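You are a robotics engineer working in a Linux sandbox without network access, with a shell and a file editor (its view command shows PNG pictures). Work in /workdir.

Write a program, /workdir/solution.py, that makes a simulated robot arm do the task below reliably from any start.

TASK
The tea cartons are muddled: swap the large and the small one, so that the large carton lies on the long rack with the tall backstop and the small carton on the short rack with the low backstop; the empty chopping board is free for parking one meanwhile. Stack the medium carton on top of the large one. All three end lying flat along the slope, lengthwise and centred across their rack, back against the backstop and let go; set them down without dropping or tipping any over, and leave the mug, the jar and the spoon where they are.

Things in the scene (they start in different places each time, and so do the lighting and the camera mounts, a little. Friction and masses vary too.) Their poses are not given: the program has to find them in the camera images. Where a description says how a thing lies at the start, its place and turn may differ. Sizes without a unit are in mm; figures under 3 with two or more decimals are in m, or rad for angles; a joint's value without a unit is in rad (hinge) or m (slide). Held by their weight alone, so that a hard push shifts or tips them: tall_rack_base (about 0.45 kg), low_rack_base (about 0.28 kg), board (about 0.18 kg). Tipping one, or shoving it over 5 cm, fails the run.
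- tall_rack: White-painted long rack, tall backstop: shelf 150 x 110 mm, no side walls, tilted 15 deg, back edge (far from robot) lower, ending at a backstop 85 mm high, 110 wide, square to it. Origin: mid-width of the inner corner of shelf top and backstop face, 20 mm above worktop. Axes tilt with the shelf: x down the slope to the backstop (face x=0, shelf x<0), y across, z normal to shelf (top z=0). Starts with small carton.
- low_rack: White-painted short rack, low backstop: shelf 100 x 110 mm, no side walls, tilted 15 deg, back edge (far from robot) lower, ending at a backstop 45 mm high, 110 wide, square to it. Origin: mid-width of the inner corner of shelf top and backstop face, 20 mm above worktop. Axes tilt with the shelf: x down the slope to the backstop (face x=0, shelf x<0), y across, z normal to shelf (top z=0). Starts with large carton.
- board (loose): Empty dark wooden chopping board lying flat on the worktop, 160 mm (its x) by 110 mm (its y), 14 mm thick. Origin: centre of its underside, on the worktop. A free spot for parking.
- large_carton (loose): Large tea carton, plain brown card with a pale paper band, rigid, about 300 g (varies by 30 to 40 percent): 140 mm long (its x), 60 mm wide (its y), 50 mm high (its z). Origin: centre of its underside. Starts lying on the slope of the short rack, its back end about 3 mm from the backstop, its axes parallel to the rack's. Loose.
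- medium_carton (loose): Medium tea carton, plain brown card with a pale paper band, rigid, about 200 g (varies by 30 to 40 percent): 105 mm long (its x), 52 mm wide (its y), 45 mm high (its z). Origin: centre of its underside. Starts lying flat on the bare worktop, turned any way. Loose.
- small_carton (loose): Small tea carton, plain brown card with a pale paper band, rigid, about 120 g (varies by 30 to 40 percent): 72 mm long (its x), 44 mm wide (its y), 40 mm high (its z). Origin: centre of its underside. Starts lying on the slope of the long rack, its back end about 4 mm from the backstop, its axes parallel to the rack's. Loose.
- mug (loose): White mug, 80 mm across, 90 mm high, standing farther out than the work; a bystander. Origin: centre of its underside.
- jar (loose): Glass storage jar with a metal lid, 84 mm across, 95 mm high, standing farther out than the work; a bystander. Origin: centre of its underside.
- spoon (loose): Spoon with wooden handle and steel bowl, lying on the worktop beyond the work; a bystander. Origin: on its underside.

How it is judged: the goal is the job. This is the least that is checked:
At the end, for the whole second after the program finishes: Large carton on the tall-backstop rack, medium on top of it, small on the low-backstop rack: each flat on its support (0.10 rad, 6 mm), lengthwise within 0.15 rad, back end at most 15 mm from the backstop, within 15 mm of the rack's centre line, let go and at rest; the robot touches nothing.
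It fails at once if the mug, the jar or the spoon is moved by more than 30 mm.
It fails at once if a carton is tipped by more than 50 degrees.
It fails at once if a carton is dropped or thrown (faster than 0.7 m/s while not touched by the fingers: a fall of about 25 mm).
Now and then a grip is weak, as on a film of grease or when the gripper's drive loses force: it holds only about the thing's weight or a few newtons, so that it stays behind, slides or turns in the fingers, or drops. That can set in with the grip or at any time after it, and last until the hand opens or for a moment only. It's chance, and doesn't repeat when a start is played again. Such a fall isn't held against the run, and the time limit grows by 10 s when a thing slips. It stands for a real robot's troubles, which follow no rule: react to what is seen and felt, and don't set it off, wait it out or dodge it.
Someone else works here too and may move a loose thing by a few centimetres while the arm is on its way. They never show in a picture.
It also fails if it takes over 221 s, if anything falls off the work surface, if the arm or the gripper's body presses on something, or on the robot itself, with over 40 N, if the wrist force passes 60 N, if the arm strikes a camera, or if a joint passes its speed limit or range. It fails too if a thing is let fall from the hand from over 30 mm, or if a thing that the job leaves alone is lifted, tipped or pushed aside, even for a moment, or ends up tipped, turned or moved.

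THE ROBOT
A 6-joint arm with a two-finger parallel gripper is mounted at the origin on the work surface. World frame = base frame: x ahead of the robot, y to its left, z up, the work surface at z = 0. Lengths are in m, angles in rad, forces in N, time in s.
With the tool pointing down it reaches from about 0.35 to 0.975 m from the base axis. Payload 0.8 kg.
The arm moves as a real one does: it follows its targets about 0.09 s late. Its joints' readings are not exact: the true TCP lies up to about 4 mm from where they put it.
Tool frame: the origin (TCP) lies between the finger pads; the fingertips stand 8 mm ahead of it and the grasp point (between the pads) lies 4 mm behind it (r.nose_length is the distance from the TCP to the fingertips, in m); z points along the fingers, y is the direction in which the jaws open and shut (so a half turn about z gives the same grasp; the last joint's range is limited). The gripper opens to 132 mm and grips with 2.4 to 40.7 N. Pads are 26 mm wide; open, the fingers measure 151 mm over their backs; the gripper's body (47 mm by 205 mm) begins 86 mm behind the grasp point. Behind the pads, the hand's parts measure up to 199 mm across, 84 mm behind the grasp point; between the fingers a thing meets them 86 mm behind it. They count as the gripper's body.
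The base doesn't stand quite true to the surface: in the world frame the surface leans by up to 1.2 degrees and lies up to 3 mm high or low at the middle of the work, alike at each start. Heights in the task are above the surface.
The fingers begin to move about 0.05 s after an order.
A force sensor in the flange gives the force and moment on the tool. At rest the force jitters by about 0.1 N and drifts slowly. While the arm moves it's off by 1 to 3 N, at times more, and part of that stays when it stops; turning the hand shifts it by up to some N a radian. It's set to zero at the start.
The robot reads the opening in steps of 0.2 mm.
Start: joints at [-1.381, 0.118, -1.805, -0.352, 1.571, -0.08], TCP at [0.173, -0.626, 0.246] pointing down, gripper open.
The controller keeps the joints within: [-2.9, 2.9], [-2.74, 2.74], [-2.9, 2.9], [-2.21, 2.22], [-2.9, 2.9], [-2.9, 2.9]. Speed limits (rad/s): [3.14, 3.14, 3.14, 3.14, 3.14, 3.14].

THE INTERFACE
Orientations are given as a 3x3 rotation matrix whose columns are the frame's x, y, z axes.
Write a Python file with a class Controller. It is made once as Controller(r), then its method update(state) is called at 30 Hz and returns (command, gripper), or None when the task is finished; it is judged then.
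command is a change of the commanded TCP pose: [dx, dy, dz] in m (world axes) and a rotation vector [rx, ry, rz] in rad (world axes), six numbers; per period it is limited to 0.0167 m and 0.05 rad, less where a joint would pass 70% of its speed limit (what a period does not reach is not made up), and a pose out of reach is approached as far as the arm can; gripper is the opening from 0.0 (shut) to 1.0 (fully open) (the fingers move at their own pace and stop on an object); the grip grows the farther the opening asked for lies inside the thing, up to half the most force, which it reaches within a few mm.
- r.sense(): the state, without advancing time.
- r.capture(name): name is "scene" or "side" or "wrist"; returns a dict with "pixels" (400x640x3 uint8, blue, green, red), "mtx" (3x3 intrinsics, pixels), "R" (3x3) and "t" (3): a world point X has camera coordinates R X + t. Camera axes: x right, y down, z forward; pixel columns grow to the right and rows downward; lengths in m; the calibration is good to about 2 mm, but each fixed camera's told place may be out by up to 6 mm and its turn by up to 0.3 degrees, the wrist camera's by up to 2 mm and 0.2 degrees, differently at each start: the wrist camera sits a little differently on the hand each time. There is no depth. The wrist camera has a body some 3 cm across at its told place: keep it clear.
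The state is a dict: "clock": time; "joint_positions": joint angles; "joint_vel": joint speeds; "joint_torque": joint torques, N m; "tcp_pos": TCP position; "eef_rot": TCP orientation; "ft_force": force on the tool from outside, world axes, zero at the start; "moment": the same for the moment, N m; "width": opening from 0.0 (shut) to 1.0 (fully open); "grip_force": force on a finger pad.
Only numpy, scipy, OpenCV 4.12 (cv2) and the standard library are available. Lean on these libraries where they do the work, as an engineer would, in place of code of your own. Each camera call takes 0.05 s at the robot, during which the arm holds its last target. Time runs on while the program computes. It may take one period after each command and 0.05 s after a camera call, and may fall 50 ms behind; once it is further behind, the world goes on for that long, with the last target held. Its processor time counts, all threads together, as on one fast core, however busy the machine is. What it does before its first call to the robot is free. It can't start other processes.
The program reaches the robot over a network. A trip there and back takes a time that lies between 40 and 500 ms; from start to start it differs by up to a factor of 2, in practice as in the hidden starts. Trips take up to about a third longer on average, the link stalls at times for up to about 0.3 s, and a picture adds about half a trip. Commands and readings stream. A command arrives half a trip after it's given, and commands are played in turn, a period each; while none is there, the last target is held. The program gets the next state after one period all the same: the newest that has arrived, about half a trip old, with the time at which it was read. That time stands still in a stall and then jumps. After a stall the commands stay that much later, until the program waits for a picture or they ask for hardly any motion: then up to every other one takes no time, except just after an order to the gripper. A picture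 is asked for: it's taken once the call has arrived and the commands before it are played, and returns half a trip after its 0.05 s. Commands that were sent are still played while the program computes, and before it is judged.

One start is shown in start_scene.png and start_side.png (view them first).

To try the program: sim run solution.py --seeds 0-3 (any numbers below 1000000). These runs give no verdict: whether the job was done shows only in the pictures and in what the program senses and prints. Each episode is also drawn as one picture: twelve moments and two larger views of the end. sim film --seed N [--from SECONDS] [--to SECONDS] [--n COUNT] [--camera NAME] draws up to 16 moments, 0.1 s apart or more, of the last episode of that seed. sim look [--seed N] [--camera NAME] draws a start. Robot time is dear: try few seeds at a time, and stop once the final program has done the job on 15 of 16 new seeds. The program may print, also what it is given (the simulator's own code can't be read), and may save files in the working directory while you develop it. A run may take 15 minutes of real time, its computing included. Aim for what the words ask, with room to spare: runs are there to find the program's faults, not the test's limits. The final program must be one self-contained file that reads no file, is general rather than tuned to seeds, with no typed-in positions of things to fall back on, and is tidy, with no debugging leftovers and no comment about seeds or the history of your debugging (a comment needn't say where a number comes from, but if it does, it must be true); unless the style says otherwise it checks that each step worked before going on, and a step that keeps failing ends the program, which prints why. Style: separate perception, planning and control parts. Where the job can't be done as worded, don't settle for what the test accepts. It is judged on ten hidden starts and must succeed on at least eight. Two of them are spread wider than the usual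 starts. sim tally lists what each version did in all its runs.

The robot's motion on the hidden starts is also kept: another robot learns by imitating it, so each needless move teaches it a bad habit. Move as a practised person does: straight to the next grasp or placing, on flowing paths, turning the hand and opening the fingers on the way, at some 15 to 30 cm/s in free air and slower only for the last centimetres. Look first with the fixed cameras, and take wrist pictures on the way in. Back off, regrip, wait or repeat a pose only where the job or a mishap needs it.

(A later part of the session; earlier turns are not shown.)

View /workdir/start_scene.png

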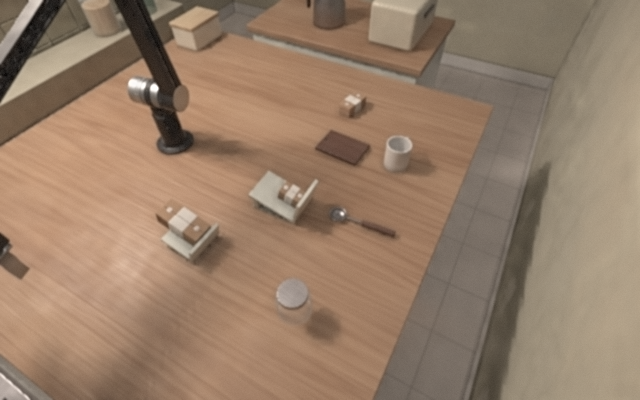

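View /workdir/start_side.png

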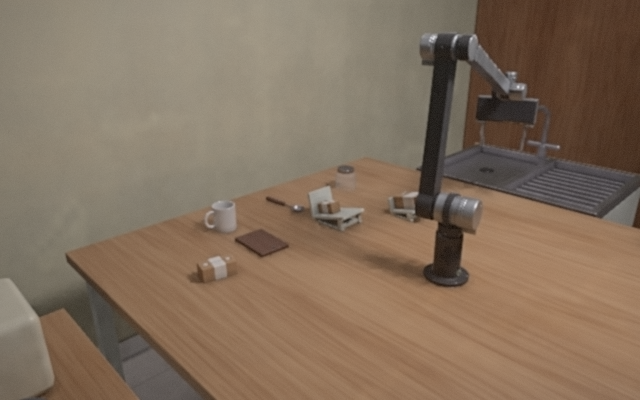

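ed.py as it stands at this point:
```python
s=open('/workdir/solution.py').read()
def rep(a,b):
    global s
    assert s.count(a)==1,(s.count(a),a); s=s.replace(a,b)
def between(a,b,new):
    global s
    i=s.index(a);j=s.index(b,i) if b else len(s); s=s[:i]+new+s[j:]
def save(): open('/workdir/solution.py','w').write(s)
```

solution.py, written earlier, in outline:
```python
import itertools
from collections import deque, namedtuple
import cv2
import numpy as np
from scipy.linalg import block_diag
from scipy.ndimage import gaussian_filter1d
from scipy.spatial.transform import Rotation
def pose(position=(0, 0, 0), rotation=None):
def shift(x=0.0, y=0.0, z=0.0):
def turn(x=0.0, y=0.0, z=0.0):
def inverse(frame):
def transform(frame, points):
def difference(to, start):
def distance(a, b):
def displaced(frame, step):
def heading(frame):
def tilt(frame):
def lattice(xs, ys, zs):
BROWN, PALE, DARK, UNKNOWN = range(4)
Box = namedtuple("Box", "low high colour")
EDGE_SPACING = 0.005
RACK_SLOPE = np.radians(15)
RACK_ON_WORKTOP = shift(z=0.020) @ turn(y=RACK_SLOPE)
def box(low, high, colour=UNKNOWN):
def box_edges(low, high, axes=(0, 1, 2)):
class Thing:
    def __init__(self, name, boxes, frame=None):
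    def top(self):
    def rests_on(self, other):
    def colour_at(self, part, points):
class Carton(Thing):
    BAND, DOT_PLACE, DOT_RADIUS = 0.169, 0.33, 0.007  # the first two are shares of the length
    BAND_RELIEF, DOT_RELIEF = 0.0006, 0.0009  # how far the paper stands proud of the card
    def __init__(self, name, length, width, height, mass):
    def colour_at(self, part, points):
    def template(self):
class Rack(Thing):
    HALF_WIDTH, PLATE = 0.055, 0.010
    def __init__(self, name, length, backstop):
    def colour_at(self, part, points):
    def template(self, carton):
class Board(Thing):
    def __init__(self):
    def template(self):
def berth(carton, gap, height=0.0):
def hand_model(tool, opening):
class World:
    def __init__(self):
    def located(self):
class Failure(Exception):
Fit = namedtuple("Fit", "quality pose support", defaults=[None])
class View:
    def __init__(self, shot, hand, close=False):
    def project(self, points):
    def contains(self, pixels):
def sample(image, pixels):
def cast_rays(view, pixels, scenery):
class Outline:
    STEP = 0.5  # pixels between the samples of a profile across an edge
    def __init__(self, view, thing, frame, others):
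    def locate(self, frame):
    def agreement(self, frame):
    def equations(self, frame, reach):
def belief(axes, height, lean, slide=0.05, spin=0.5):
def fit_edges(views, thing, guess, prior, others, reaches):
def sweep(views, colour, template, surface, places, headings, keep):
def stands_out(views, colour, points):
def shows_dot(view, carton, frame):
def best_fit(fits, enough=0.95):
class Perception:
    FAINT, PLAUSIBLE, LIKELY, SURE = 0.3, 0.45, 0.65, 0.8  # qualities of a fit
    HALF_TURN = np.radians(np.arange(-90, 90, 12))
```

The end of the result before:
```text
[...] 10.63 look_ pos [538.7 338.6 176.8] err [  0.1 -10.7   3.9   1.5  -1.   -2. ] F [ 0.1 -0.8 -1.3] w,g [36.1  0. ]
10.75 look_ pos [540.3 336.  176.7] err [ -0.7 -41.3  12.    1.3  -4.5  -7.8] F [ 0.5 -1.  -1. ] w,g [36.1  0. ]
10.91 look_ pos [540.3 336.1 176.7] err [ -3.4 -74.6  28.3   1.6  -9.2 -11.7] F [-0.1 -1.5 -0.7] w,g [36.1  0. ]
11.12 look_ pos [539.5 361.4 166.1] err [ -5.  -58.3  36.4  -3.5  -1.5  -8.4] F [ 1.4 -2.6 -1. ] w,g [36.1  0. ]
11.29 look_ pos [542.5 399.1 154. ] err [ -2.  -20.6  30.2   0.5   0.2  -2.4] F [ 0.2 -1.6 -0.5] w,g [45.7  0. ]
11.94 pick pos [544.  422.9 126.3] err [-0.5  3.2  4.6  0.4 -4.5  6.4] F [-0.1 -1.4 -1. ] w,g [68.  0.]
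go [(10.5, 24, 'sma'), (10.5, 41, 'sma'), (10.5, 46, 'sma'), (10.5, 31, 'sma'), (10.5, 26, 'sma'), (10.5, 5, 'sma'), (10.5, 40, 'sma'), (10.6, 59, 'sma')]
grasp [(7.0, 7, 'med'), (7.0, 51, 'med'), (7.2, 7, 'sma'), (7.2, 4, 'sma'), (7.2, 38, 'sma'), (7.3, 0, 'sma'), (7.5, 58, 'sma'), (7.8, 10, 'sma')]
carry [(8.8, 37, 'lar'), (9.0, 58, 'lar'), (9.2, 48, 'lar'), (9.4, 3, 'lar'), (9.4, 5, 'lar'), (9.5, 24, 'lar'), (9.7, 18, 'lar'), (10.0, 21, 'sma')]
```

```bash
cd /workdir; grep -n -i 'DBG\|seed' solution.py; awk 'length>104{print FILENAME": "NR" "length}' solution.py; wc -l solution.py; sed -n '/^class Perception/,/^class Arm/p' solution.py; python3 - <<'E'
import solution as S,numpy as np
T=S.shift(.5,0,.15)@S.TOOL_DOWN
for G in (T,T@S.turn(z=1.),S.shift(z=.001)@T): p=S.timed_path(T,G);print(len(p),np.abs(p[-1]-G).max())
E
```

```text
solution.py: 507 105
solution.py: 509 109
solution.py: 617 109
solution.py: 786 105
solution.py: 790 108
1098 solution.py
class Perception:
    """Keeps the world up to date from pictures."""
    FAINT, PLAUSIBLE, LIKELY, SURE = 0.3, 0.45, 0.65, 0.8  # qualities of a fit
    HALF_TURN = np.radians(np.arange(-90, 90, 12))
    ROUGH, FINE = (0.012, 0.005), (0.014, 0.006, 0.002, None)

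    def __init__(self, world):
        self.world = world
        self.levels = {}  # points of the worktop that the wrist camera has measured
        grid = lattice(np.arange(0.1, 0.92, 0.007), np.arange(-0.72, 0.72, 0.007), 0)
        radius = np.linalg.norm(grid, axis=1)
        self.reachable = grid[(radius > 0.28) & (radius < 0.95)]

    def others(self, thing):
        world = self.world
        return [t for t in (*world.located(), world.worktop, world.column) if t is not thing]

    def fit(self, views, thing, guess, prior, reaches):
        return fit_edges(views, thing, guess, prior, self.others(thing), reaches)

    # ---- fixed cameras ----

    def survey(self, views):
        """Find everything as it lies at the start."""
        world = self.world
        self.find_rack(views, world.tall, world.small)
        self.find_rack(views, world.low, world.large)
        for thing in (world.board, world.medium):
            if not self.find_on_worktop(views, thing, least=self.FAINT):
                raise Failure(f"the {thing.name} is not to be seen")

    def free_places(self, views, thing, height):
        places = self.reachable
        for other in self.world.located():
            if other is not thing:
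                local = transform(inverse(other.top()), places)
                places = places[(np.abs(local[:, :2]) > other.size[:2] / 2 + 0.015).any(1)]
        return places[stands_out(views, thing.colour, places + (0, 0, height))]

    def find_rack(self, views, rack, carton):
        level = self.world.worktop.pose
        band = transform(RACK_ON_WORKTOP @ berth(carton, 0.003), carton.size * (0, 0, 1))
        stance = shift(-band[0]) @ RACK_ON_WORKTOP
        template = [transform(stance, points) for points in rack.template(carton)]
        places = self.free_places(views, rack, band[2])
        guesses = sweep(views, PALE, template, level, places, self.HALF_TURN, 4)
        best = best_fit((self.fit_loaded_rack(views, rack, carton, g @ stance) for g in guesses), 0.8)
        if best.quality < self.FAINT:
            raise Failure(f"the {rack.name} is not to be seen")
        rack.pose, carton.pose = best.pose
        carton.support = rack

    def fit_loaded_rack(self, views, rack, carton, guess):
        carton.pose = guess @ berth(carton, 0.003)
        outer = self.fit(views, rack, guess, belief(self.world.worktop.pose, 0.004, 0.005), self.ROUGH)
        rack.pose = outer.pose
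        inner = self.fit(views, carton, rack.pose @ berth(carton, 0.003),
                         belief(rack.pose, 0.001, 0.003, 0.01, 0.01), self.ROUGH)
        return Fit((outer.quality + inner.quality) / 2, (outer.pose, inner.pose))

    def find_on_worktop(self, views, thing, ruled_out=(), least=PLAUSIBLE):
        worktop = self.world.worktop
        places = self.free_places(views, thing, thing.size[2])
        for point in ruled_out:
            places = places[np.linalg.norm(places[:, :2] - point, axis=1) > 0.06]
        guesses = sweep(views, thing.colour, thing.template(), worktop.pose, places, self.HALF_TURN, 5)
        prior = belief(worktop.pose, 0.003, 0.005)
        best = best_fit((self.fit(views, thing, guess @ turn(z=angle), prior, self.ROUGH)
                         for guess in guesses for angle in (0, np.pi / 2)), 0.8)
        if best.quality < least:
            return False
        thing.pose, thing.support = best.pose, worktop
        return True

    def still_on(self, view, carton, rack):
        """Whether the view shows the carton where it is believed to be, relative to its rack."""
        seen = self.fit([view], rack, rack.pose, belief(rack.pose, 0.003, 0.003, 0.01, 0.01), self.ROUGH)
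        expected = seen.pose @ inverse(rack.pose) @ carton.pose
        fit = self.fit([view], carton, expected, belief(expected, 0.001, 0.003, 0.003, 0.02), self.ROUGH[1:])
        return fit.quality > self.PLAUSIBLE and distance(fit.pose, expected) < 0.01

    # ---- wrist camera ----

    def note_level(self, thing, point):
        """Refit the worktop's plane, which is nearly level, to the points measured on it."""
        self.levels[thing.name] = point
        points = np.array(list(self.levels.values()))
        middle = points.mean(0)
        run, rise = (points - middle)[:, :2], (points - middle)[:, 2]
        slope = np.linalg.solve(run.T @ run + 0.02 * np.eye(2), run.T @ rise)
        self.world.worktop.pose = shift(z=middle[2] - slope @ middle[:2]) @ turn(slope[1], -slope[0])

    def track_rack(self, view, rack):
        """Measure a rack; what is believed to rest on it moves along."""
        level = self.world.worktop.pose
        upright = level @ turn(z=heading(rack.pose)) @ RACK_ON_WORKTOP
        guess, prior = pose(rack.pose[:3, 3], upright[:3, :3]), belief(level, 0.01, 0.006)

        def fits():
            offsets = (0, -0.015, 0.015)
            for x, y, colour in itertools.product(offsets, offsets, (BROWN, PALE)):
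                rack.back_colour = colour
                yield self.fit([view], rack, shift(x, y) @ guess, prior, self.FINE)

        best = best_fit(fits(), 0.92)
        if best.quality < (self.SURE if rack.name in self.levels else self.PLAUSIBLE):
            return False
        for carton in self.world.cartons:
            if carton.rests_on(rack):
                carton.pose = best.pose @ inverse(rack.pose) @ carton.pose
        rack.pose = best.pose
        self.note_level(rack, (rack.pose @ inverse(RACK_ON_WORKTOP))[:3, 3])
        return True

    def track_board(self, view):
        board, level = self.world.board, self.world.worktop.pose
        guess = level @ shift(*board.pose[:2, 3]) @ turn(z=heading(board.pose))
        prior = belief(level, 0.001, 0.003, 0.02, 0.1)
        offsets = (0, -0.03, 0.03)
        starts = itertools.product((0, -0.5, 0.5), offsets, offsets, (0.01, 0.025))
        best = best_fit((self.fit([view], board, guess @ shift(x, y) @ turn(z=angle), prior,
                                  (reach, 0.005)) for angle, x, y, reach in starts), 0.88)
        if best.quality < (self.PLAUSIBLE if distance(best.pose, guess) < 0.025 else self.SURE):
            return False
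        board.pose = best.pose
        return True

    def supports_near(self, carton, point, margin):
        """The things whose top lies under a point, give or take the margin."""
        things = [t for t in (*self.world.located(), self.world.worktop)
                  if t is not carton and not t.rests_on(carton)]
        return [t for t in things
                if (np.abs(transform(inverse(t.top()), point)[:2]) < t.size[:2] / 2 + margin).all()]

    def carton_guesses(self, view, carton, radius):
        """The believed pose, then the likely poses on each surface round about."""
        yield carton.pose
        steps = np.arange(-radius, radius, 0.005)
        for support in self.supports_near(carton, carton.pose[:3, 3], radius):
            top = support.top()
            x, y, _ = transform(inverse(top), carton.pose[:3, 3])
            places = lattice(x + steps, y + steps, 0)
            places = places[stands_out([view], PALE, transform(top, places + (0, 0, carton.size[2])))]
            places = places[(np.abs(places[:, :2]) < support.size[:2] / 2 + 0.03).all(1)]
            for guess in sweep([view], PALE, carton.template(), top, places, self.HALF_TURN, 3):
                yield from (guess, guess @ turn(z=np.pi / 2))

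    def track_carton(self, view, carton, radius=0.1):
        """Measure a carton that lies near its believed place, and tell what it rests on."""
        def fits():
            if carton.support is not None:
                yield self.fit_resting(view, carton, carton.pose, carton.support)
            for guess in self.carton_guesses(view, carton, radius):
                yield self.fit_anyhow(view, carton, guess)

        best = best_fit((f for f in fits() if shows_dot(view, carton, f.pose)), 0.88)
        if best.quality < self.LIKELY:
            return False
        carton.pose, carton.support = best.pose, best.support
        return True

    def fit_anyhow(self, view, carton, guess):
        """Fit a carton freely and settle it on its support; one that leans must fit very well."""
        free = self.fit([view], carton, guess, belief(guess, 0.02, 0.1), self.FINE)
        if free.quality < self.LIKELY:
            return free
        for support in self.supports_near(carton, free.pose[:3, 3], 0):
            local = inverse(support.top()) @ free.pose @ shift(z=carton.size[2])
            height, lean = abs(local[2, 3] - carton.size[2]), tilt(local)
            if height < 0.012 and lean < 0.15:
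                flat = self.fit_resting(view, carton, free.pose, support)
                if flat.quality > free.quality - 0.05 or (height < 0.007 and lean < 0.06):
                    return flat
        return free if free.quality > 0.9 else Fit(0.0, free.pose)

    def find_fallen(self, view, carton):
        """Seek a carton below where it was last held; unseen, it is taken to lie straight below."""
        below = [t.top() for t in self.supports_near(carton, carton.pose[:3, 3], 0)]
        height = max(top[2, 3] for top in below)
        carton.pose = shift(*carton.pose[:2, 3], height) @ turn(z=heading(carton.pose))
        self.track_carton(view, carton, 0.18)

    def fit_resting(self, view, carton, guess, support):
        top = support.top()
        local = inverse(top) @ guess @ shift(z=carton.size[2])
        flat = top @ shift(*local[:2, 3]) @ turn(z=heading(local))
        return self.fit([view], carton, flat, belief(top, 0.003, 0.005), self.FINE)._replace(support=support)

    def track_held(self, view, carton, grip, pivots=(0,)):
        """The carton's pose in the tool frame; between the pads it can only slide and pivot."""
        tool = view.hand.pose
        pads = tool @ turn(x=np.pi / 2)
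        slips = itertools.product(pivots, (0, -0.02, 0.02), (0, 0.018))
        guesses = [(grip, 0.008)] + [(turn(y=a) @ shift(x, 0, z) @ grip, 0.1) for a, x, z in slips]
        best = best_fit((self.fit([view], carton, tool @ guess, belief(pads, 0.003, 0.004, 0.02, spin),
                                  self.FINE) for guess, spin in guesses), 0.92)
        if best.quality < self.LIKELY:
            return None
        carton.pose = best.pose
        return inverse(tool) @ best.pose


# ======================================================================================
# Planning
# ======================================================================================

PERIOD = 1 / 30
TOOL_DOWN = turn(x=np.pi)
MAX_OPENING = 0.132
CRUISE, ACCELERATION = 0.28, 0.7
TURN_RADIUS = 0.22  # metres of path that count for one radian of turning
CORNER = 0.08  # how far before a corner a path begins to bend
INNER_REACH = 0.40
BYSTANDER_HEIGHT = 0.095

Grasp = namedtuple("Grasp", "tool opening")


def corners(thing, frame):
    return transform(frame, np.vstack([lattice(*zip(b.low, b.high)) for b in thing.boxes]))


def clearance(points, things):
    """Least signed distance from the points to the things."""
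    least = np.inf
    for thing in things:
        local = transform(inverse(thing.pose), points)
        for part in thing.boxes:
            beyond = np.maximum(part.low - local, local - part.high)
            gaps = np.linalg.norm(np.maximum(beyond, 0), axis=1) + np.minimum(beyond.max(1), 0)
            least = min(least, gaps.min())
    return least


def raised(tool, height):
    """The tool moved upward, as nearly plumb as the plane of its pads allows."""
    up = np.array([0, 0, 1]) - tool[2, 1] * tool[:3, 1]
    return pose(height * up / np.linalg.norm(up)) @ tool


def limit_pivot(grip):
    """The grip to plan with: the hand makes up for only so much pivoting between the pads."""
    pivot = np.arctan2(-grip[2, 0], grip[0, 0])
    return turn(y=np.clip(pivot, -0.4, 0.4) - pivot) @ grip


def rounded(points, straight):
    """A dense polyline through the points, its corners rounded but its ends left straight."""
    legs = np.diff(points, axis=0)
    lengths = np.linalg.norm(legs, axis=1) + 1e-9
    room = lengths / 2
    room[[0, -1]] = np.maximum(lengths[[0, -1]] - straight, 0.4 * lengths[[0, -1]])
    cuts = legs * (np.minimum(room, CORNER) / lengths)[:, None]
    share = np.linspace(0, 1, 40)[:, None]
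    bends = [corner - (1 - share) ** 2 * before + share ** 2 * after
             for corner, before, after in zip(points[1:], cuts, cuts[1:])]
    curve = np.vstack([points[0], *bends, points[-1]])
    along = arc_length(curve)
    return resample(curve, along, np.linspace(0, along[-1], 200))


def arc_length(curve):
    return np.r_[0, np.cumsum(np.linalg.norm(np.diff(curve, axis=0), axis=1) + 1e-9)]


def resample(curve, along, at):
    return np.stack([np.interp(at, along, column) for column in curve.T], 1)


def timed_path(start, goal, via=(), leave=CRUISE, arrive=CRUISE, steady=(0.0, 0.0)):
    """One tool pose per period, from rest to rest.

    leave and arrive cap the speed near the ends; steady gives the lengths of path at the
    ends over which the hand doesn't turn.
    """
    curve = rounded(np.array([start[:3, 3], *via, goal[:3, 3]]), (0.03, 0.01))
    along = arc_length(curve)
    first, last = np.minimum(steady, 0.25 * along[-1])
    share = np.clip((along - first) / (along[-1] - first - last), 0, 1)[:, None]
    ends = Rotation.from_matrix([(f @ TOOL_DOWN)[:3, :3] for f in (start, goal)]).as_euler("ZYX")
    angles = ends[0] + share ** 2 * (3 - 2 * share) * (ends[1] - ends[0])
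    curve = np.c_[curve, TURN_RADIUS * angles]
    along = arc_length(curve)

    bend = np.linalg.norm(np.gradient(np.gradient(curve, along, axis=0), along, axis=0), axis=1)
    speed = np.minimum(CRUISE, np.sqrt(1.5 * ACCELERATION / (gaussian_filter1d(bend, 2) + 1e-6)))
    speed = np.minimum(speed, np.minimum(leave + 5 * along, arrive + 4 * (along[-1] - along)))
    speed[[0, -1]] = 0
    speed = np.sqrt((speed ** 2 + 2 * ACCELERATION * np.abs(along[:, None] - along)).min(1))
    clock = np.r_[0, np.cumsum(2 * np.diff(along) / (speed[1:] + speed[:-1]))]
    samples = resample(curve, clock, np.arange(-1, clock[-1] / PERIOD + 3) * PERIOD)
    samples = gaussian_filter1d(samples, 1.2, axis=0, mode="nearest", radius=2)
    rotations = Rotation.from_euler("ZYX", samples[:, 3:] / TURN_RADIUS).as_matrix()
    return [pose(s[:3], rotation) @ TOOL_DOWN for s, rotation in zip(samples, rotations)]


def around_base(first, last):
    """A waypoint, if one is needed, that keeps a straight move within the arm's inner reach."""
    run = last - first
    share = -first[:2] @ run[:2] / (run[:2] @ run[:2] + 1e-9)
    nearest = first + share * run
    radius = np.linalg.norm(nearest[:2])
    if not 0.15 < share < 0.85 or radius > INNER_REACH - 0.02:
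        return []
    return [np.r_[nearest[:2] * INNER_REACH / radius, nearest[2]]]


class Planner:
    """Decides from the believed world what to move where, and along which path."""
    HEADROOM = 0.027

    def __init__(self, world):
        self.world = world
        self.racks = {world.large: world.tall, world.small: world.low, world.medium: world.tall}
        self.homes = {**self.racks, world.medium: world.large}

    def is_home(self, carton):
        local = inverse(self.racks[carton].pose) @ carton.pose
        gap = -local[0, 3] - carton.size[0] / 2
        return (carton.support is self.homes[carton] and gap < 0.007 and abs(local[1, 3]) < 0.007
                and abs(np.sin(heading(local))) < 0.07)

    def obstructing(self, carton):
        """The cartons that lie on this one or in its home."""
        world = self.world
        room = lattice(*(np.linspace(-0.5, 0.5, 7),) * 2, (0.4, 1)) * (carton.size + (0, 0.04, 0))
        room = transform(self.placing(carton, self.homes[carton]), room)
        return [other for other in (world.medium, world.small, world.large)
                if other not in (carton, self.homes[carton])
                and (other.rests_on(carton) or clearance(room, [other]) < 0.005)]

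    def next_carton(self):
        for carton in self.homes:
            if not self.is_home(carton):
                return (*self.obstructing(carton), carton)[0]
        return None

    def destination(self, carton):
        """The carton's home if that is ready for it, else the board."""
        home = self.homes[carton]
        ready = home not in self.homes or self.is_home(home)
        return home if ready and not self.obstructing(carton) else self.world.board

    def placing(self, carton, support, gap=0.0):
        """The pose in which the carton is to lie on the support."""
        world = self.world
        if support is world.board:
            between = (heading(world.tall.pose) + heading(world.low.pose)) / 2
            return support.top() @ turn(z=between - heading(support.pose))
        rack = self.racks[carton]
        return rack.pose @ berth(carton, gap, 0.0 if support is rack else support.size[2])

    def grasp(self, carton):
        """Across the carton, just above its centre of mass, unless a neighbour is in the way."""
        bearing = np.arctan2(carton.pose[1, 3], carton.pose[0, 3])
        ways = [f for f in (carton.pose, carton.pose @ turn(z=np.pi)) if abs(heading(f) - bearing) < 2.6]
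        frame = min(ways, key=lambda f: abs(heading(f) - heading(self.racks[carton].pose)))
        neighbours = [t for t in self.world.located() if t is not carton] + [self.world.worktop]
        options = []
        for along, higher, slack in itertools.product((0, -0.012, 0.012), (0, 0.005, 0.01), (0.024, 0.014)):
            tool = frame @ shift(along, 0, carton.size[2] / 2 - 0.001 + higher) @ TOOL_DOWN
            option = Grasp(tool, carton.size[1] + slack)
            hand = np.vstack([box_edges(b.low, b.high)[:, :3] for b in hand_model(*option).boxes])
            room = clearance(transform(tool, hand), neighbours)
            if room > 0.007:
                return option
            options.append((room - 0.2 * (abs(along) + higher), option))
        return max(options, key=lambda o: o[0])[1]

    def transit(self, start, goal, carton=None, grip=None):
        """A path up, over all that stands on the worktop, and down, with or without a load."""
        world = self.world
        tops = [corners(t, t.pose)[:, 2].max() for t in world.located() if t is not carton]
        tops.append(transform(world.worktop.pose, np.r_[goal[:2, 3], BYSTANDER_HEIGHT])[2])
        hang = 0.01
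        if carton is not None:
            hang = max(f[2, 3] - corners(carton, f @ grip)[:, 2].min() for f in (start, goal))
        level = max(tops) + self.HEADROOM + hang
        if distance(goal, start) < 0.03:
            level = max(start[2, 3], goal[2, 3])
        climbs = np.maximum(level - np.array([start[2, 3], goal[2, 3]]), 0)
        first, last = raised(start, climbs[0])[:3, 3], raised(goal, climbs[1])[:3, 3]
        lift, sink = climbs > 0.003
        via = [first] * int(lift) + around_base(first, last) + [last] * int(sink)
        return timed_path(start, goal, via, leave=0.03 if lift else CRUISE,
                          arrive=CRUISE if carton is None else 0.06, steady=0.6 * climbs)


# ======================================================================================
# Control
# ======================================================================================

class Mishap(Exception):
    """A step went wrong in a way that another try can put right."""


class Arm:
5 2.449293598294706e-16
40 2.898945671895825e-16
7 2.449293598294706e-16
```

```bash
cd /workdir; python3 - <<'E'
from ed import *
rep('''        places = self.reachable
        for other in self.world.located():
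            if other is not thing:''','''        """Places on the worktop that nothing else takes up and that show the thing's colour."""
        places = self.reachable
        for other in self.world.located():
            if other is not thing and other.support is not None:''')
rep("        carton.support = rack\n","        rack.support, carton.support = self.world.worktop, rack\n")
rep("    ROUGH, FINE = (0.012, 0.005), (0.014, 0.006, 0.002, None)\n","    ROUGH, FINE = (0.012, 0.005), (0.014, 0.006, 0.002, None)  # reaches of a fit's stages\n")
rep("""        seen = self.fit([view], rack, rack.pose, belief(rack.pose, 0.003, 0.003, 0.01, 0.01), self.ROUGH)
""","""        prior = belief(rack.pose, 0.003, 0.003, 0.01, 0.01)
        seen = self.fit([view], rack, rack.pose, prior, self.ROUGH)
""")
rep("""        fit = self.fit([view], carton, expected, belief(expected, 0.001, 0.003, 0.003, 0.02), self.ROUGH[1:])
""","""        prior = belief(expected, 0.001, 0.003, 0.003, 0.02)
        fit = self.fit([view], carton, expected, prior, self.ROUGH[1:])
""")
rep("""        return self.fit([view], carton, flat, belief(top, 0.003, 0.005), self.FINE)._replace(support=support)
""","""        fit = self.fit([view], carton, flat, belief(top, 0.003, 0.005), self.FINE)
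        return Fit(fit.quality, fit.pose, support)
""")
rep("""        ways = [f for f in (carton.pose, carton.pose @ turn(z=np.pi)) if abs(heading(f) - bearing) < 2.6]
""","""        ways = [f for f in (carton.pose, carton.pose @ turn(z=np.pi))
                if abs(heading(f) - bearing) < WRIST_RANGE]
""")
rep("INNER_REACH = 0.40\n","INNER_REACH, WRIST_RANGE = 0.40, 2.6\n")
rep("""        for along, higher, slack in itertools.product((0, -0.012, 0.012), (0, 0.005, 0.01), (0.024, 0.014)):
""","""        for along, higher, slack in itertools.product(
                (0, -0.012, 0.012), (0, 0.005, 0.01), (0.024, 0.014)):
""")
rep('''"""Measure a rack; what is believed to rest on it moves along."""''','''"""Measure a rack, and shift what rests on it along; a poor fit changes nothing."""''')
rep("""else self.PLAUSIBLE):
            return False
        for carton""","""else self.PLAUSIBLE):
            return
        for carton""")
rep("""[:3, 3])
        return True

    def track_board""","""[:3, 3])

    def track_board""")
rep("keeps a straight move within the arm's inner reach","keeps a straight move far enough from the base")
save()
E
sim run solution.py --seeds 1000-1007 | tee f1.txt
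```

```text
seed 1000: ran (49.65 s, 0.62 s of it while the program computed)
  peaks (forces smoothed over 0.04 s; joint_speed as a share of its limit): {'wrist_N': 7.05, 'joint_speed': 0.36}; upsets: ['medium_carton was moved 30 mm at 4.3 s']
  printed:
    Done: all three cartons lie in their places.
seed 1001: ran (51.91 s, 0.73 s of it while the program computed)
  peaks (forces smoothed over 0.04 s; joint_speed as a share of its limit): {'wrist_N': 8.31, 'joint_speed': 0.45}; upsets: ['medium_carton was moved 31 mm at 4.1 s']
  printed:
    Gripping again: the grip on the small carton is weak.
    Done: all three cartons lie in their places.
seed 1002: ran (54.4 s, 0.97 s of it while the program computed)
  peaks (forces smoothed over 0.04 s; joint_speed as a share of its limit): {'wrist_N': 9.1, 'joint_speed': 0.33}
  printed:
    Done: all three cartons lie in their places.
seed 1003: ran (46.69 s, 0.42 s of it while the program computed)
  peaks (forces smoothed over 0.04 s; joint_speed as a share of its limit): {'wrist_N': 8.64, 'joint_speed': 0.44}; upsets: ['medium_carton was moved 34 mm at 2.3 s']
  printed:
    Done: all three cartons lie in their places.
seed 1004: ran (60.56 s, 0.96 s of it while the program computed)
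  peaks (forces smoothed over 0.04 s; joint_speed as a share of its limit): {'wrist_N': 6.83, 'joint_speed': 0.39}; upsets: ['medium_carton was moved 32 mm at 3.7 s']
  printed:
    Trying again: the small carton slipped from the fingers.
    Trying again: the medium carton slipped from the fingers.
    Done: all three cartons lie in their places.
seed 1005: ran (48.88 s, 0.84 s of it while the program computed)
  peaks (forces smoothed over 0.04 s; joint_speed as a share of its limit): {'wrist_N': 8.61, 'joint_speed': 0.37}
  printed:
    Done: all three cartons lie in their places.
seed 1006: ran (50.58 s, 0.96 s of it while the program computed)
  peaks (forces smoothed over 0.04 s; joint_speed as a share of its limit): {'wrist_N': 13.37, 'joint_speed': 0.34}; upsets: ['medium_carton was moved 27 mm at 37.4 s']
  printed:
    Done: all three cartons lie in their places.
seed 1007: ran (52.23 s, 0.46 s of it while the program computed)
  peaks (forces smoothed over 0.04 s; joint_speed as a share of its limit): {'wrist_N': 8.48, 'joint_speed': 0.34}; upsets: ['medium_carton was moved 19 mm at 3.9 s']
  printed:
    Done: all three cartons lie in their places.
seed 1000 drawn, picture: /workdir/pics/film_91_1000.png
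seed 1001 drawn, picture: /workdir/pics/film_91_1001.png
seed 1002 drawn, picture: /workdir/pics/film_91_1002.png
seed 1003 drawn, picture: /workdir/pics/film_91_1003.png
seed 1004 drawn, picture: /workdir/pics/film_91_1004.png
seed 1005 drawn, picture: /workdir/pics/film_91_1005.png
seed 1006 drawn, picture: /workdir/pics/film_91_1006.png
seed 1007 drawn, picture: /workdir/pics/film_91_1007.png
8 run
```

```bash
cd /workdir; sim run solution.py --seeds 1008-1015 | grep -v drawn; python3 - <<'E'
import cv2,glob,numpy as np
a=[cv2.resize(cv2.imread(glob.glob(f'pics/film_*_{s}.png')[0])[675:],None,fx=.8,fy=.8,interpolation=cv2.INTER_AREA) for s in range(1000,1016)]
for f,b in(('m.png',a[:8]),('m2.png',a[8:])):cv2.imwrite(f,np.vstack([np.hstack(b[i:i+2]) for i in range(0,8,2)]))
E
sim tally | tail -20
```

View /workdir/m.png

View /workdir/m2.png

```text
seed 1008: ran (51.09 s, 0.49 s of it while the program computed)
  peaks (forces smoothed over 0.04 s; joint_speed as a share of its limit): {'wrist_N': 7.96, 'joint_speed': 0.36}; upsets: ['medium_carton was moved 19 mm at 4.9 s']
  printed:
    Done: all three cartons lie in their places.
seed 1009: ran (48.27 s, 0.48 s of it while the program computed)
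  peaks (forces smoothed over 0.04 s; joint_speed as a share of its limit): {'wrist_N': 8.69, 'joint_speed': 0.45}; upsets: ['medium_carton was moved 32 mm at 35.7 s']
  printed:
    Done: all three cartons lie in their places.
seed 1010: ran (50.48 s, 0.6 s of it while the program computed)
  peaks (forces smoothed over 0.04 s; joint_speed as a share of its limit): {'wrist_N': 7.67, 'joint_speed': 0.42}
  printed:
    Done: all three cartons lie in their places.
seed 1011: ran (47.46 s, 0.67 s of it while the program computed)
  peaks (forces smoothed over 0.04 s; joint_speed as a share of its limit): {'wrist_N': 8.46, 'joint_speed': 0.35}; upsets: ['medium_carton was moved 32 mm at 35.8 s']
  printed:
    Done: all three cartons lie in their places.
seed 1012: ran (55.34 s, 0.67 s of it while the program computed)
  peaks (forces smoothed over 0.04 s; joint_speed as a share of its limit): {'wrist_N': 8.13, 'joint_speed': 0.39}
  printed:
    Trying again: the large carton slipped from the fingers.
    Gripping again: the grip on the small carton is weak.
    Gripping again: the grip on the medium carton is weak.
    Done: all three cartons lie in their places.
seed 1013: ran (48.5 s, 0.64 s of it while the program computed)
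  peaks (forces smoothed over 0.04 s; joint_speed as a share of its limit): {'wrist_N': 6.49, 'joint_speed': 0.47}; upsets: ['medium_carton was moved 30 mm at 14.3 s']
  printed:
    Done: all three cartons lie in their places.
seed 1014: ran (50.16 s, 1.02 s of it while the program computed)
  peaks (forces smoothed over 0.04 s; joint_speed as a share of its limit): {'wrist_N': 7.32, 'joint_speed': 0.33}
  printed:
    Done: all three cartons lie in their places.
seed 1015: ran (49.71 s, 0.76 s of it while the program computed)
  peaks (forces smoothed over 0.04 s; joint_speed as a share of its limit): {'wrist_N': 8.14, 'joint_speed': 0.25}; upsets: ['medium_carton was moved 29 mm at 8.0 s']
  printed:
    Done: all three cartons lie in their places.
8 run
version 1, probe0.py: 60 runs, on seeds 0-59; peak wrist force 3 N, highest fall 0 mm, largest shift of a thing to be left alone 0 mm
version 2, probe1.py: 1 runs, on seeds 0; peak wrist force 3 N, highest fall 0 mm, largest shift of a thing to be left alone 0 mm
version 3, dbg.py: 1 runs, on seeds 0; peak wrist force 9 N, highest fall 0 mm, largest shift of a thing to be left alone 2 mm
version 4, probe2.py: 1 runs, on seeds 0; peak wrist force 3 N, highest fall 0 mm, largest shift of a thing to be left alone 0 mm
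version 5, dbg.py: 4 runs, on seeds 1-4; peak wrist force 10 N, highest fall 0 mm, largest shift of a thing to be left alone 1 mm
version 6, dbg.py: 8 runs, on seeds 5-12; peak wrist force 10 N, highest fall 0 mm, largest shift of a thing to be left alone 1 mm
version 7, dbg.py: 4 runs, on seeds 16,26,50-51; peak wrist force 9 N, highest fall 0 mm, largest shift of a thing to be left alone 2 mm
version 8, dbg.py: 4 runs, on seeds 30-31,33,41; peak wrist force 10 N, highest fall 124 mm, largest shift of a thing to be left alone 0 mm
version 9, solution.py as it stands: 16 runs, on seeds 1000-1015; peak wrist force 13 N, highest fall 0 mm, largest shift of a thing to be left alone 5 mm
```

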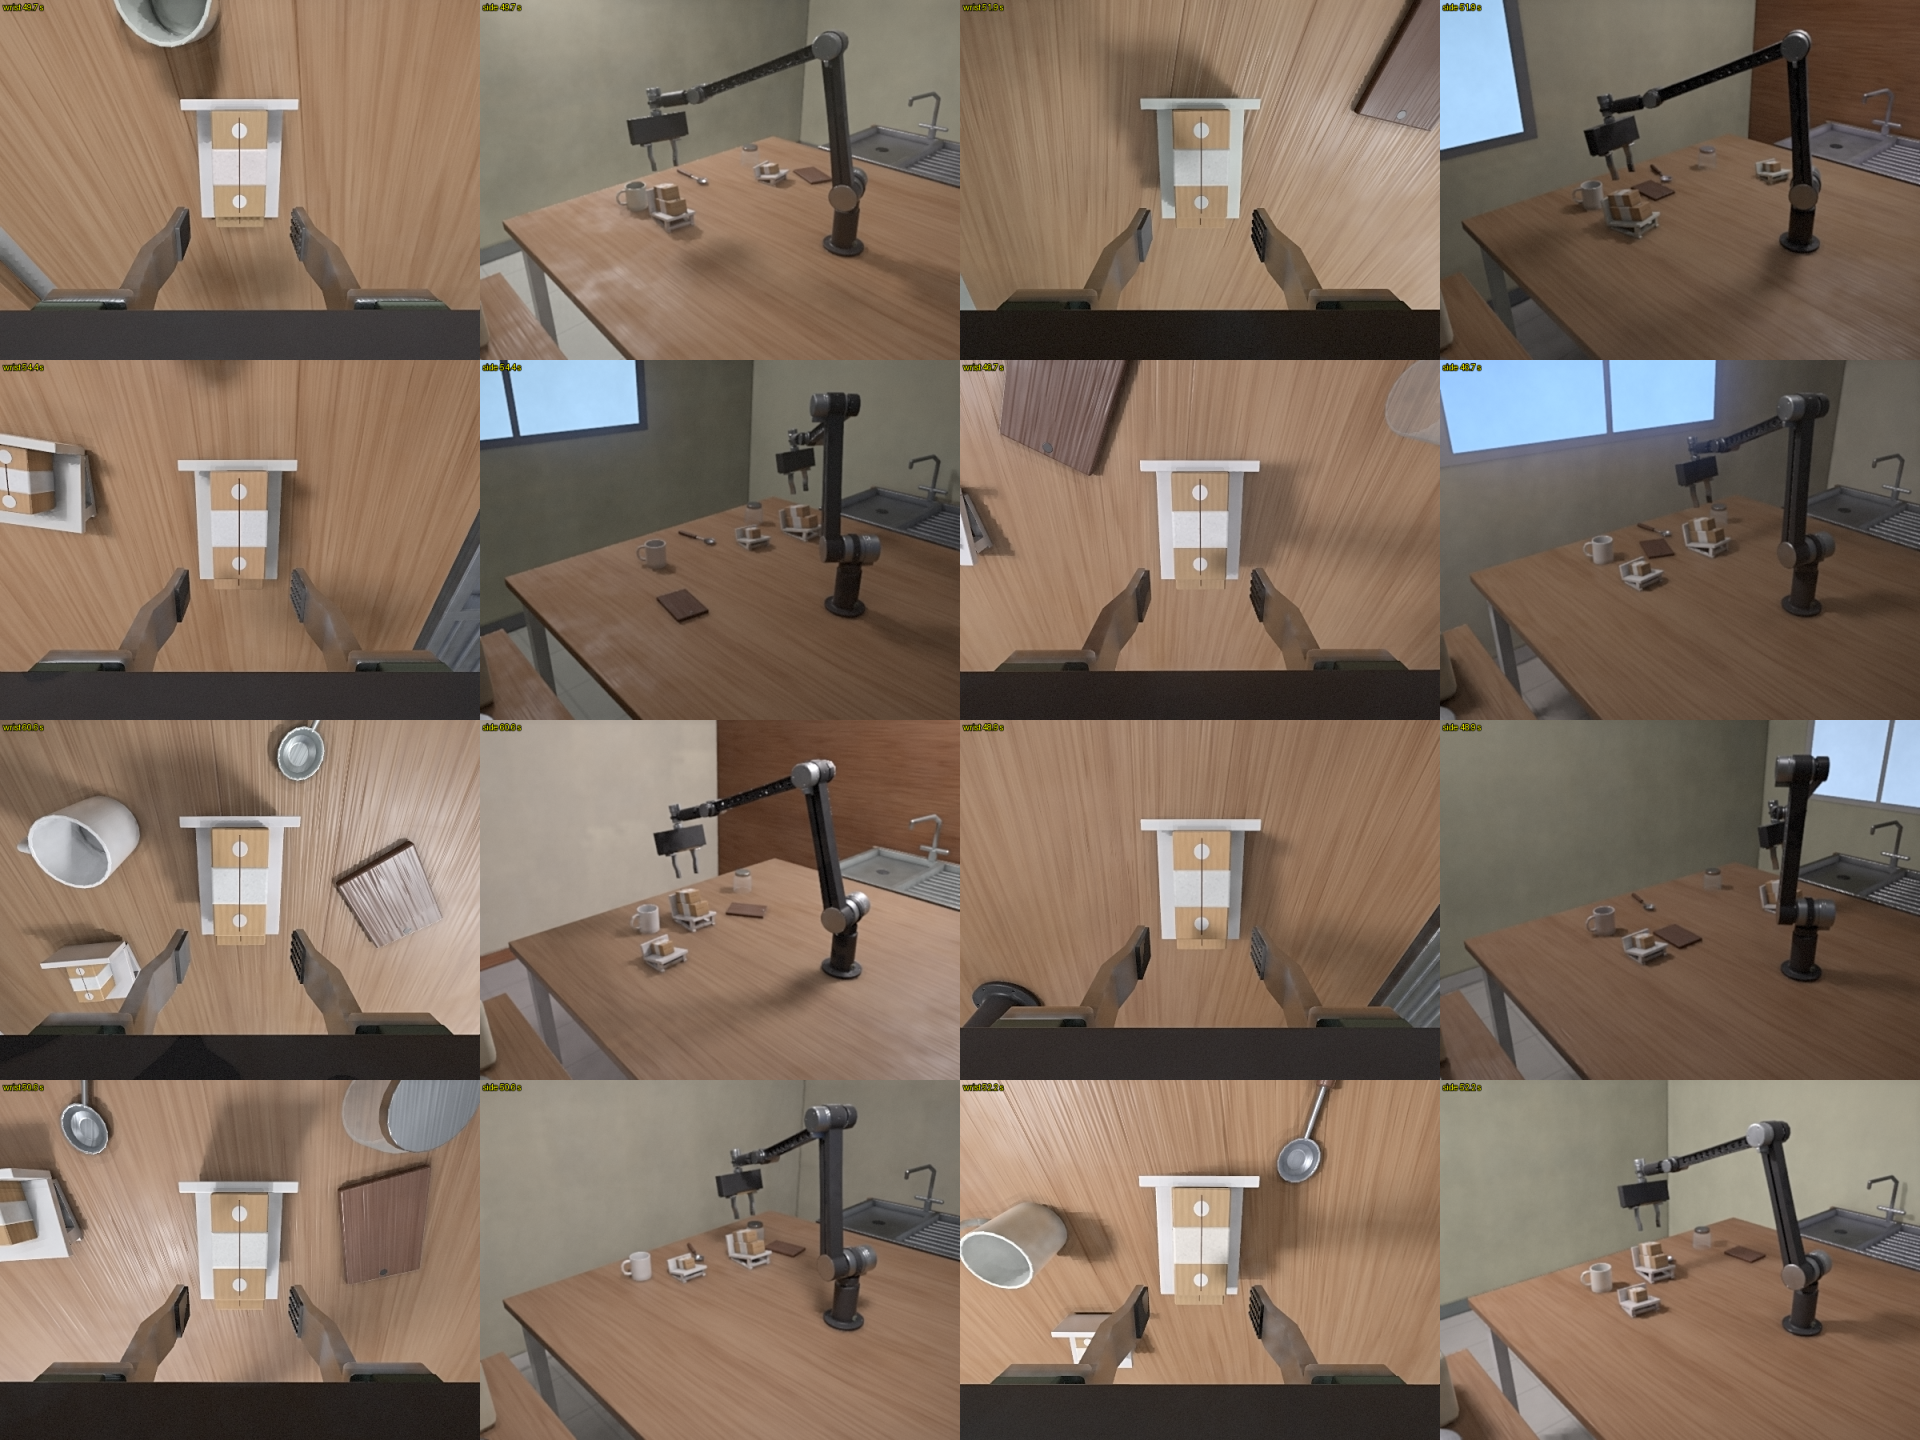

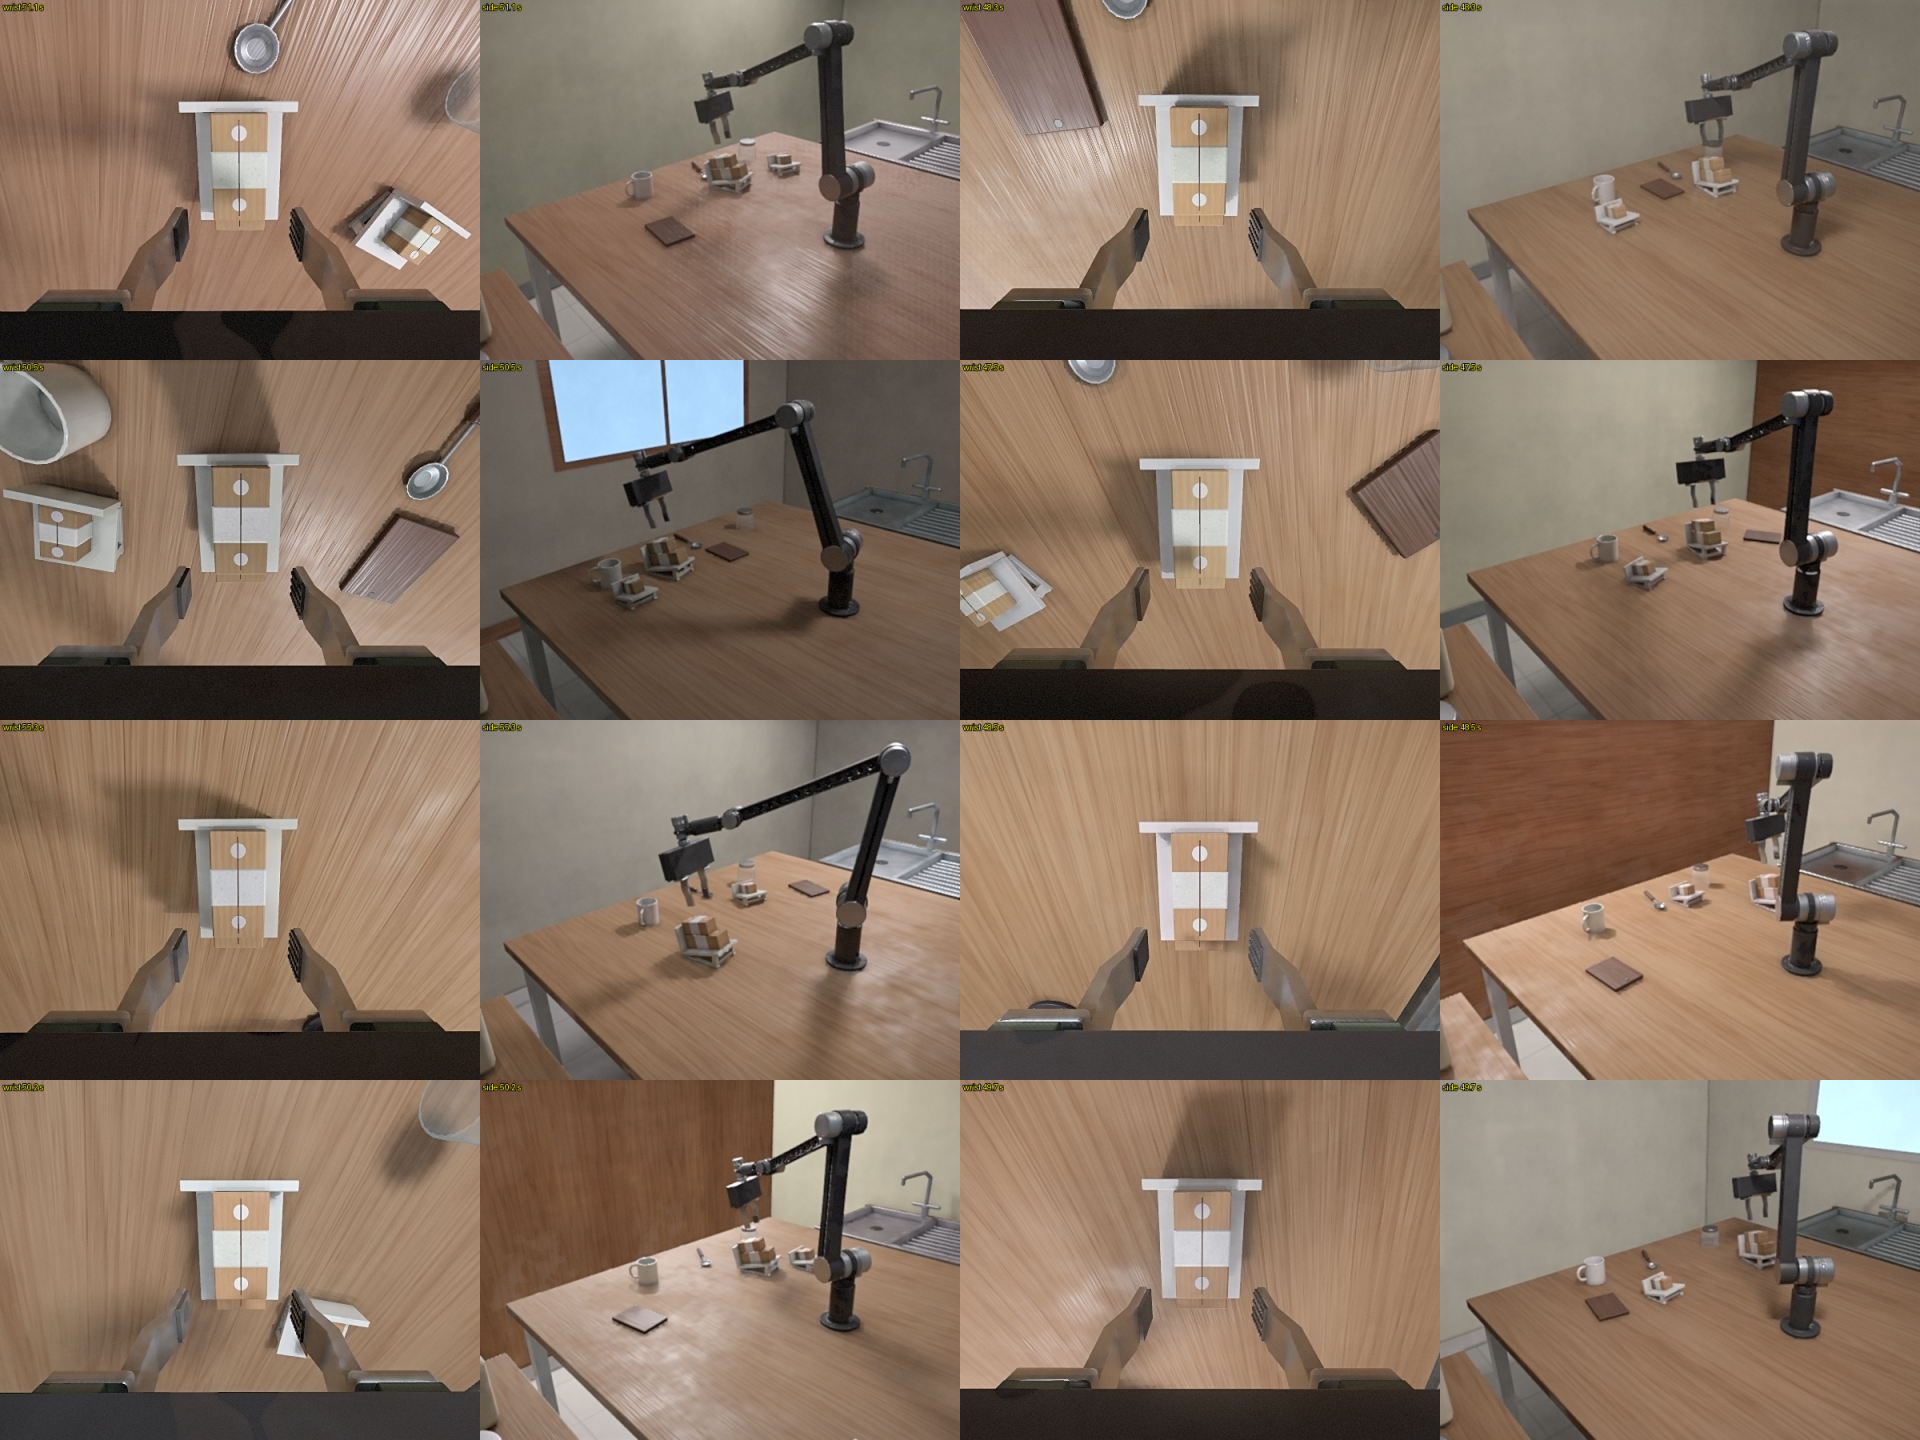

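```bash
cd /workdir; sim tally solution.py | cut -c1-300; python3 - <<'E'
import cv2,glob,numpy as np
a=[]
for s in range(1000,1016):
    im=cv2.imread(glob.glob(f'pics/film_*_{s}.png')[0]).astype('f4');x,y=im[:225,:300],im[450:675,900:1200]
    d=np.clip(128+4*(y*x.mean()/y.mean()-x),0,255).astype('u1')
    t=cv2.resize(np.hstack([y[45:195,70:250].astype('u1'),d[45:195,70:250]]),None,fx=1.38,fy=1.38,interpolation=cv2.INTER_CUBIC);cv2.putText(t,str(s),(3,200),0,.6,(0,255,0),2);a.append(t)
cv2.imwrite('m.png',np.vstack([np.hstack(a[i:i+4]) for i in range(0,16,4)]))
E
```

View /workdir/m.png

```text
version 1, probe0.py: 60 runs, on seeds 0-59; peak wrist force 3 N, highest fall 0 mm, largest shift of a thing to be left alone 0 mm
version 2, probe1.py: 1 runs, on seeds 0; peak wrist force 3 N, highest fall 0 mm, largest shift of a thing to be left alone 0 mm
version 3, dbg.py: 1 runs, on seeds 0; peak wrist force 9 N, highest fall 0 mm, largest shift of a thing to be left alone 2 mm
version 4, probe2.py: 1 runs, on seeds 0; peak wrist force 3 N, highest fall 0 mm, largest shift of a thing to be left alone 0 mm
version 5, dbg.py: 4 runs, on seeds 1-4; peak wrist force 10 N, highest fall 0 mm, largest shift of a thing to be left alone 1 mm
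version 6, dbg.py: 8 runs, on seeds 5-12; peak wrist force 10 N, highest fall 0 mm, largest shift of a thing to be left alone 1 mm
version 7, dbg.py: 4 runs, on seeds 16,26,50-51; peak wrist force 9 N, highest fall 0 mm, largest shift of a thing to be left alone 2 mm
version 8, dbg.py: 4 runs, on seeds 30-31,33,41; peak wrist force 10 N, highest fall 124 mm, largest shift of a thing to be left alone 0 mm
version 9, solution.py as it stands: 16 runs, on seeds 1000-1015; peak wrist force 13 N, highest fall 0 mm, largest shift of a thing to be left alone 5 mm
```

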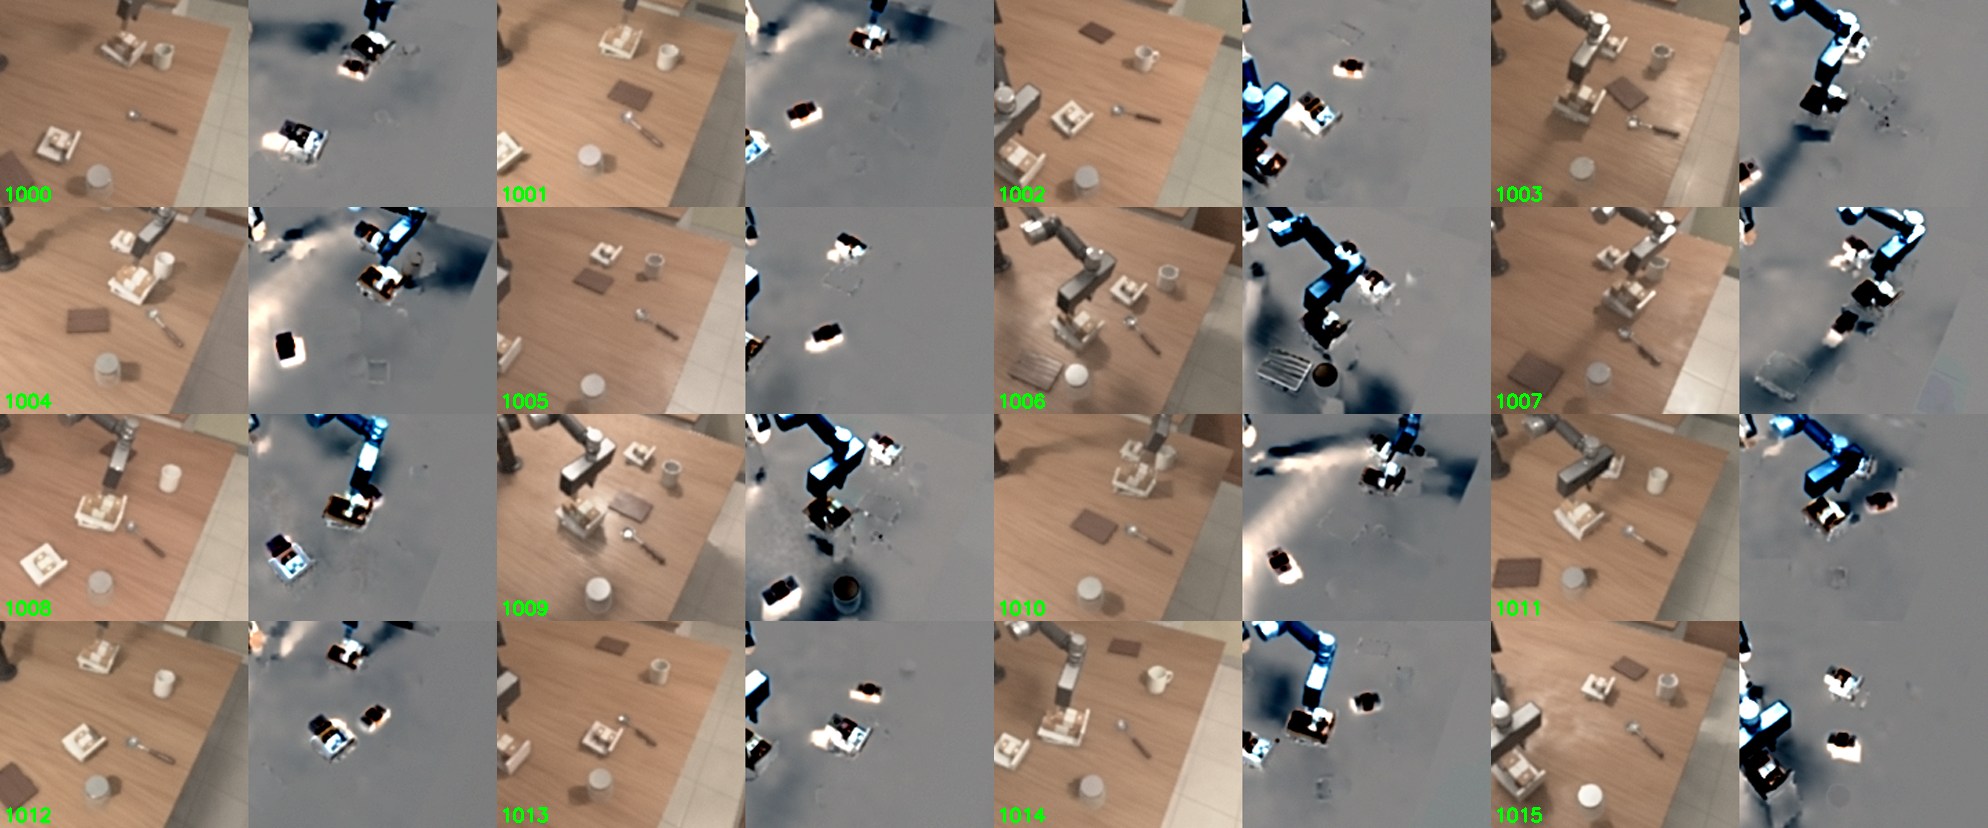

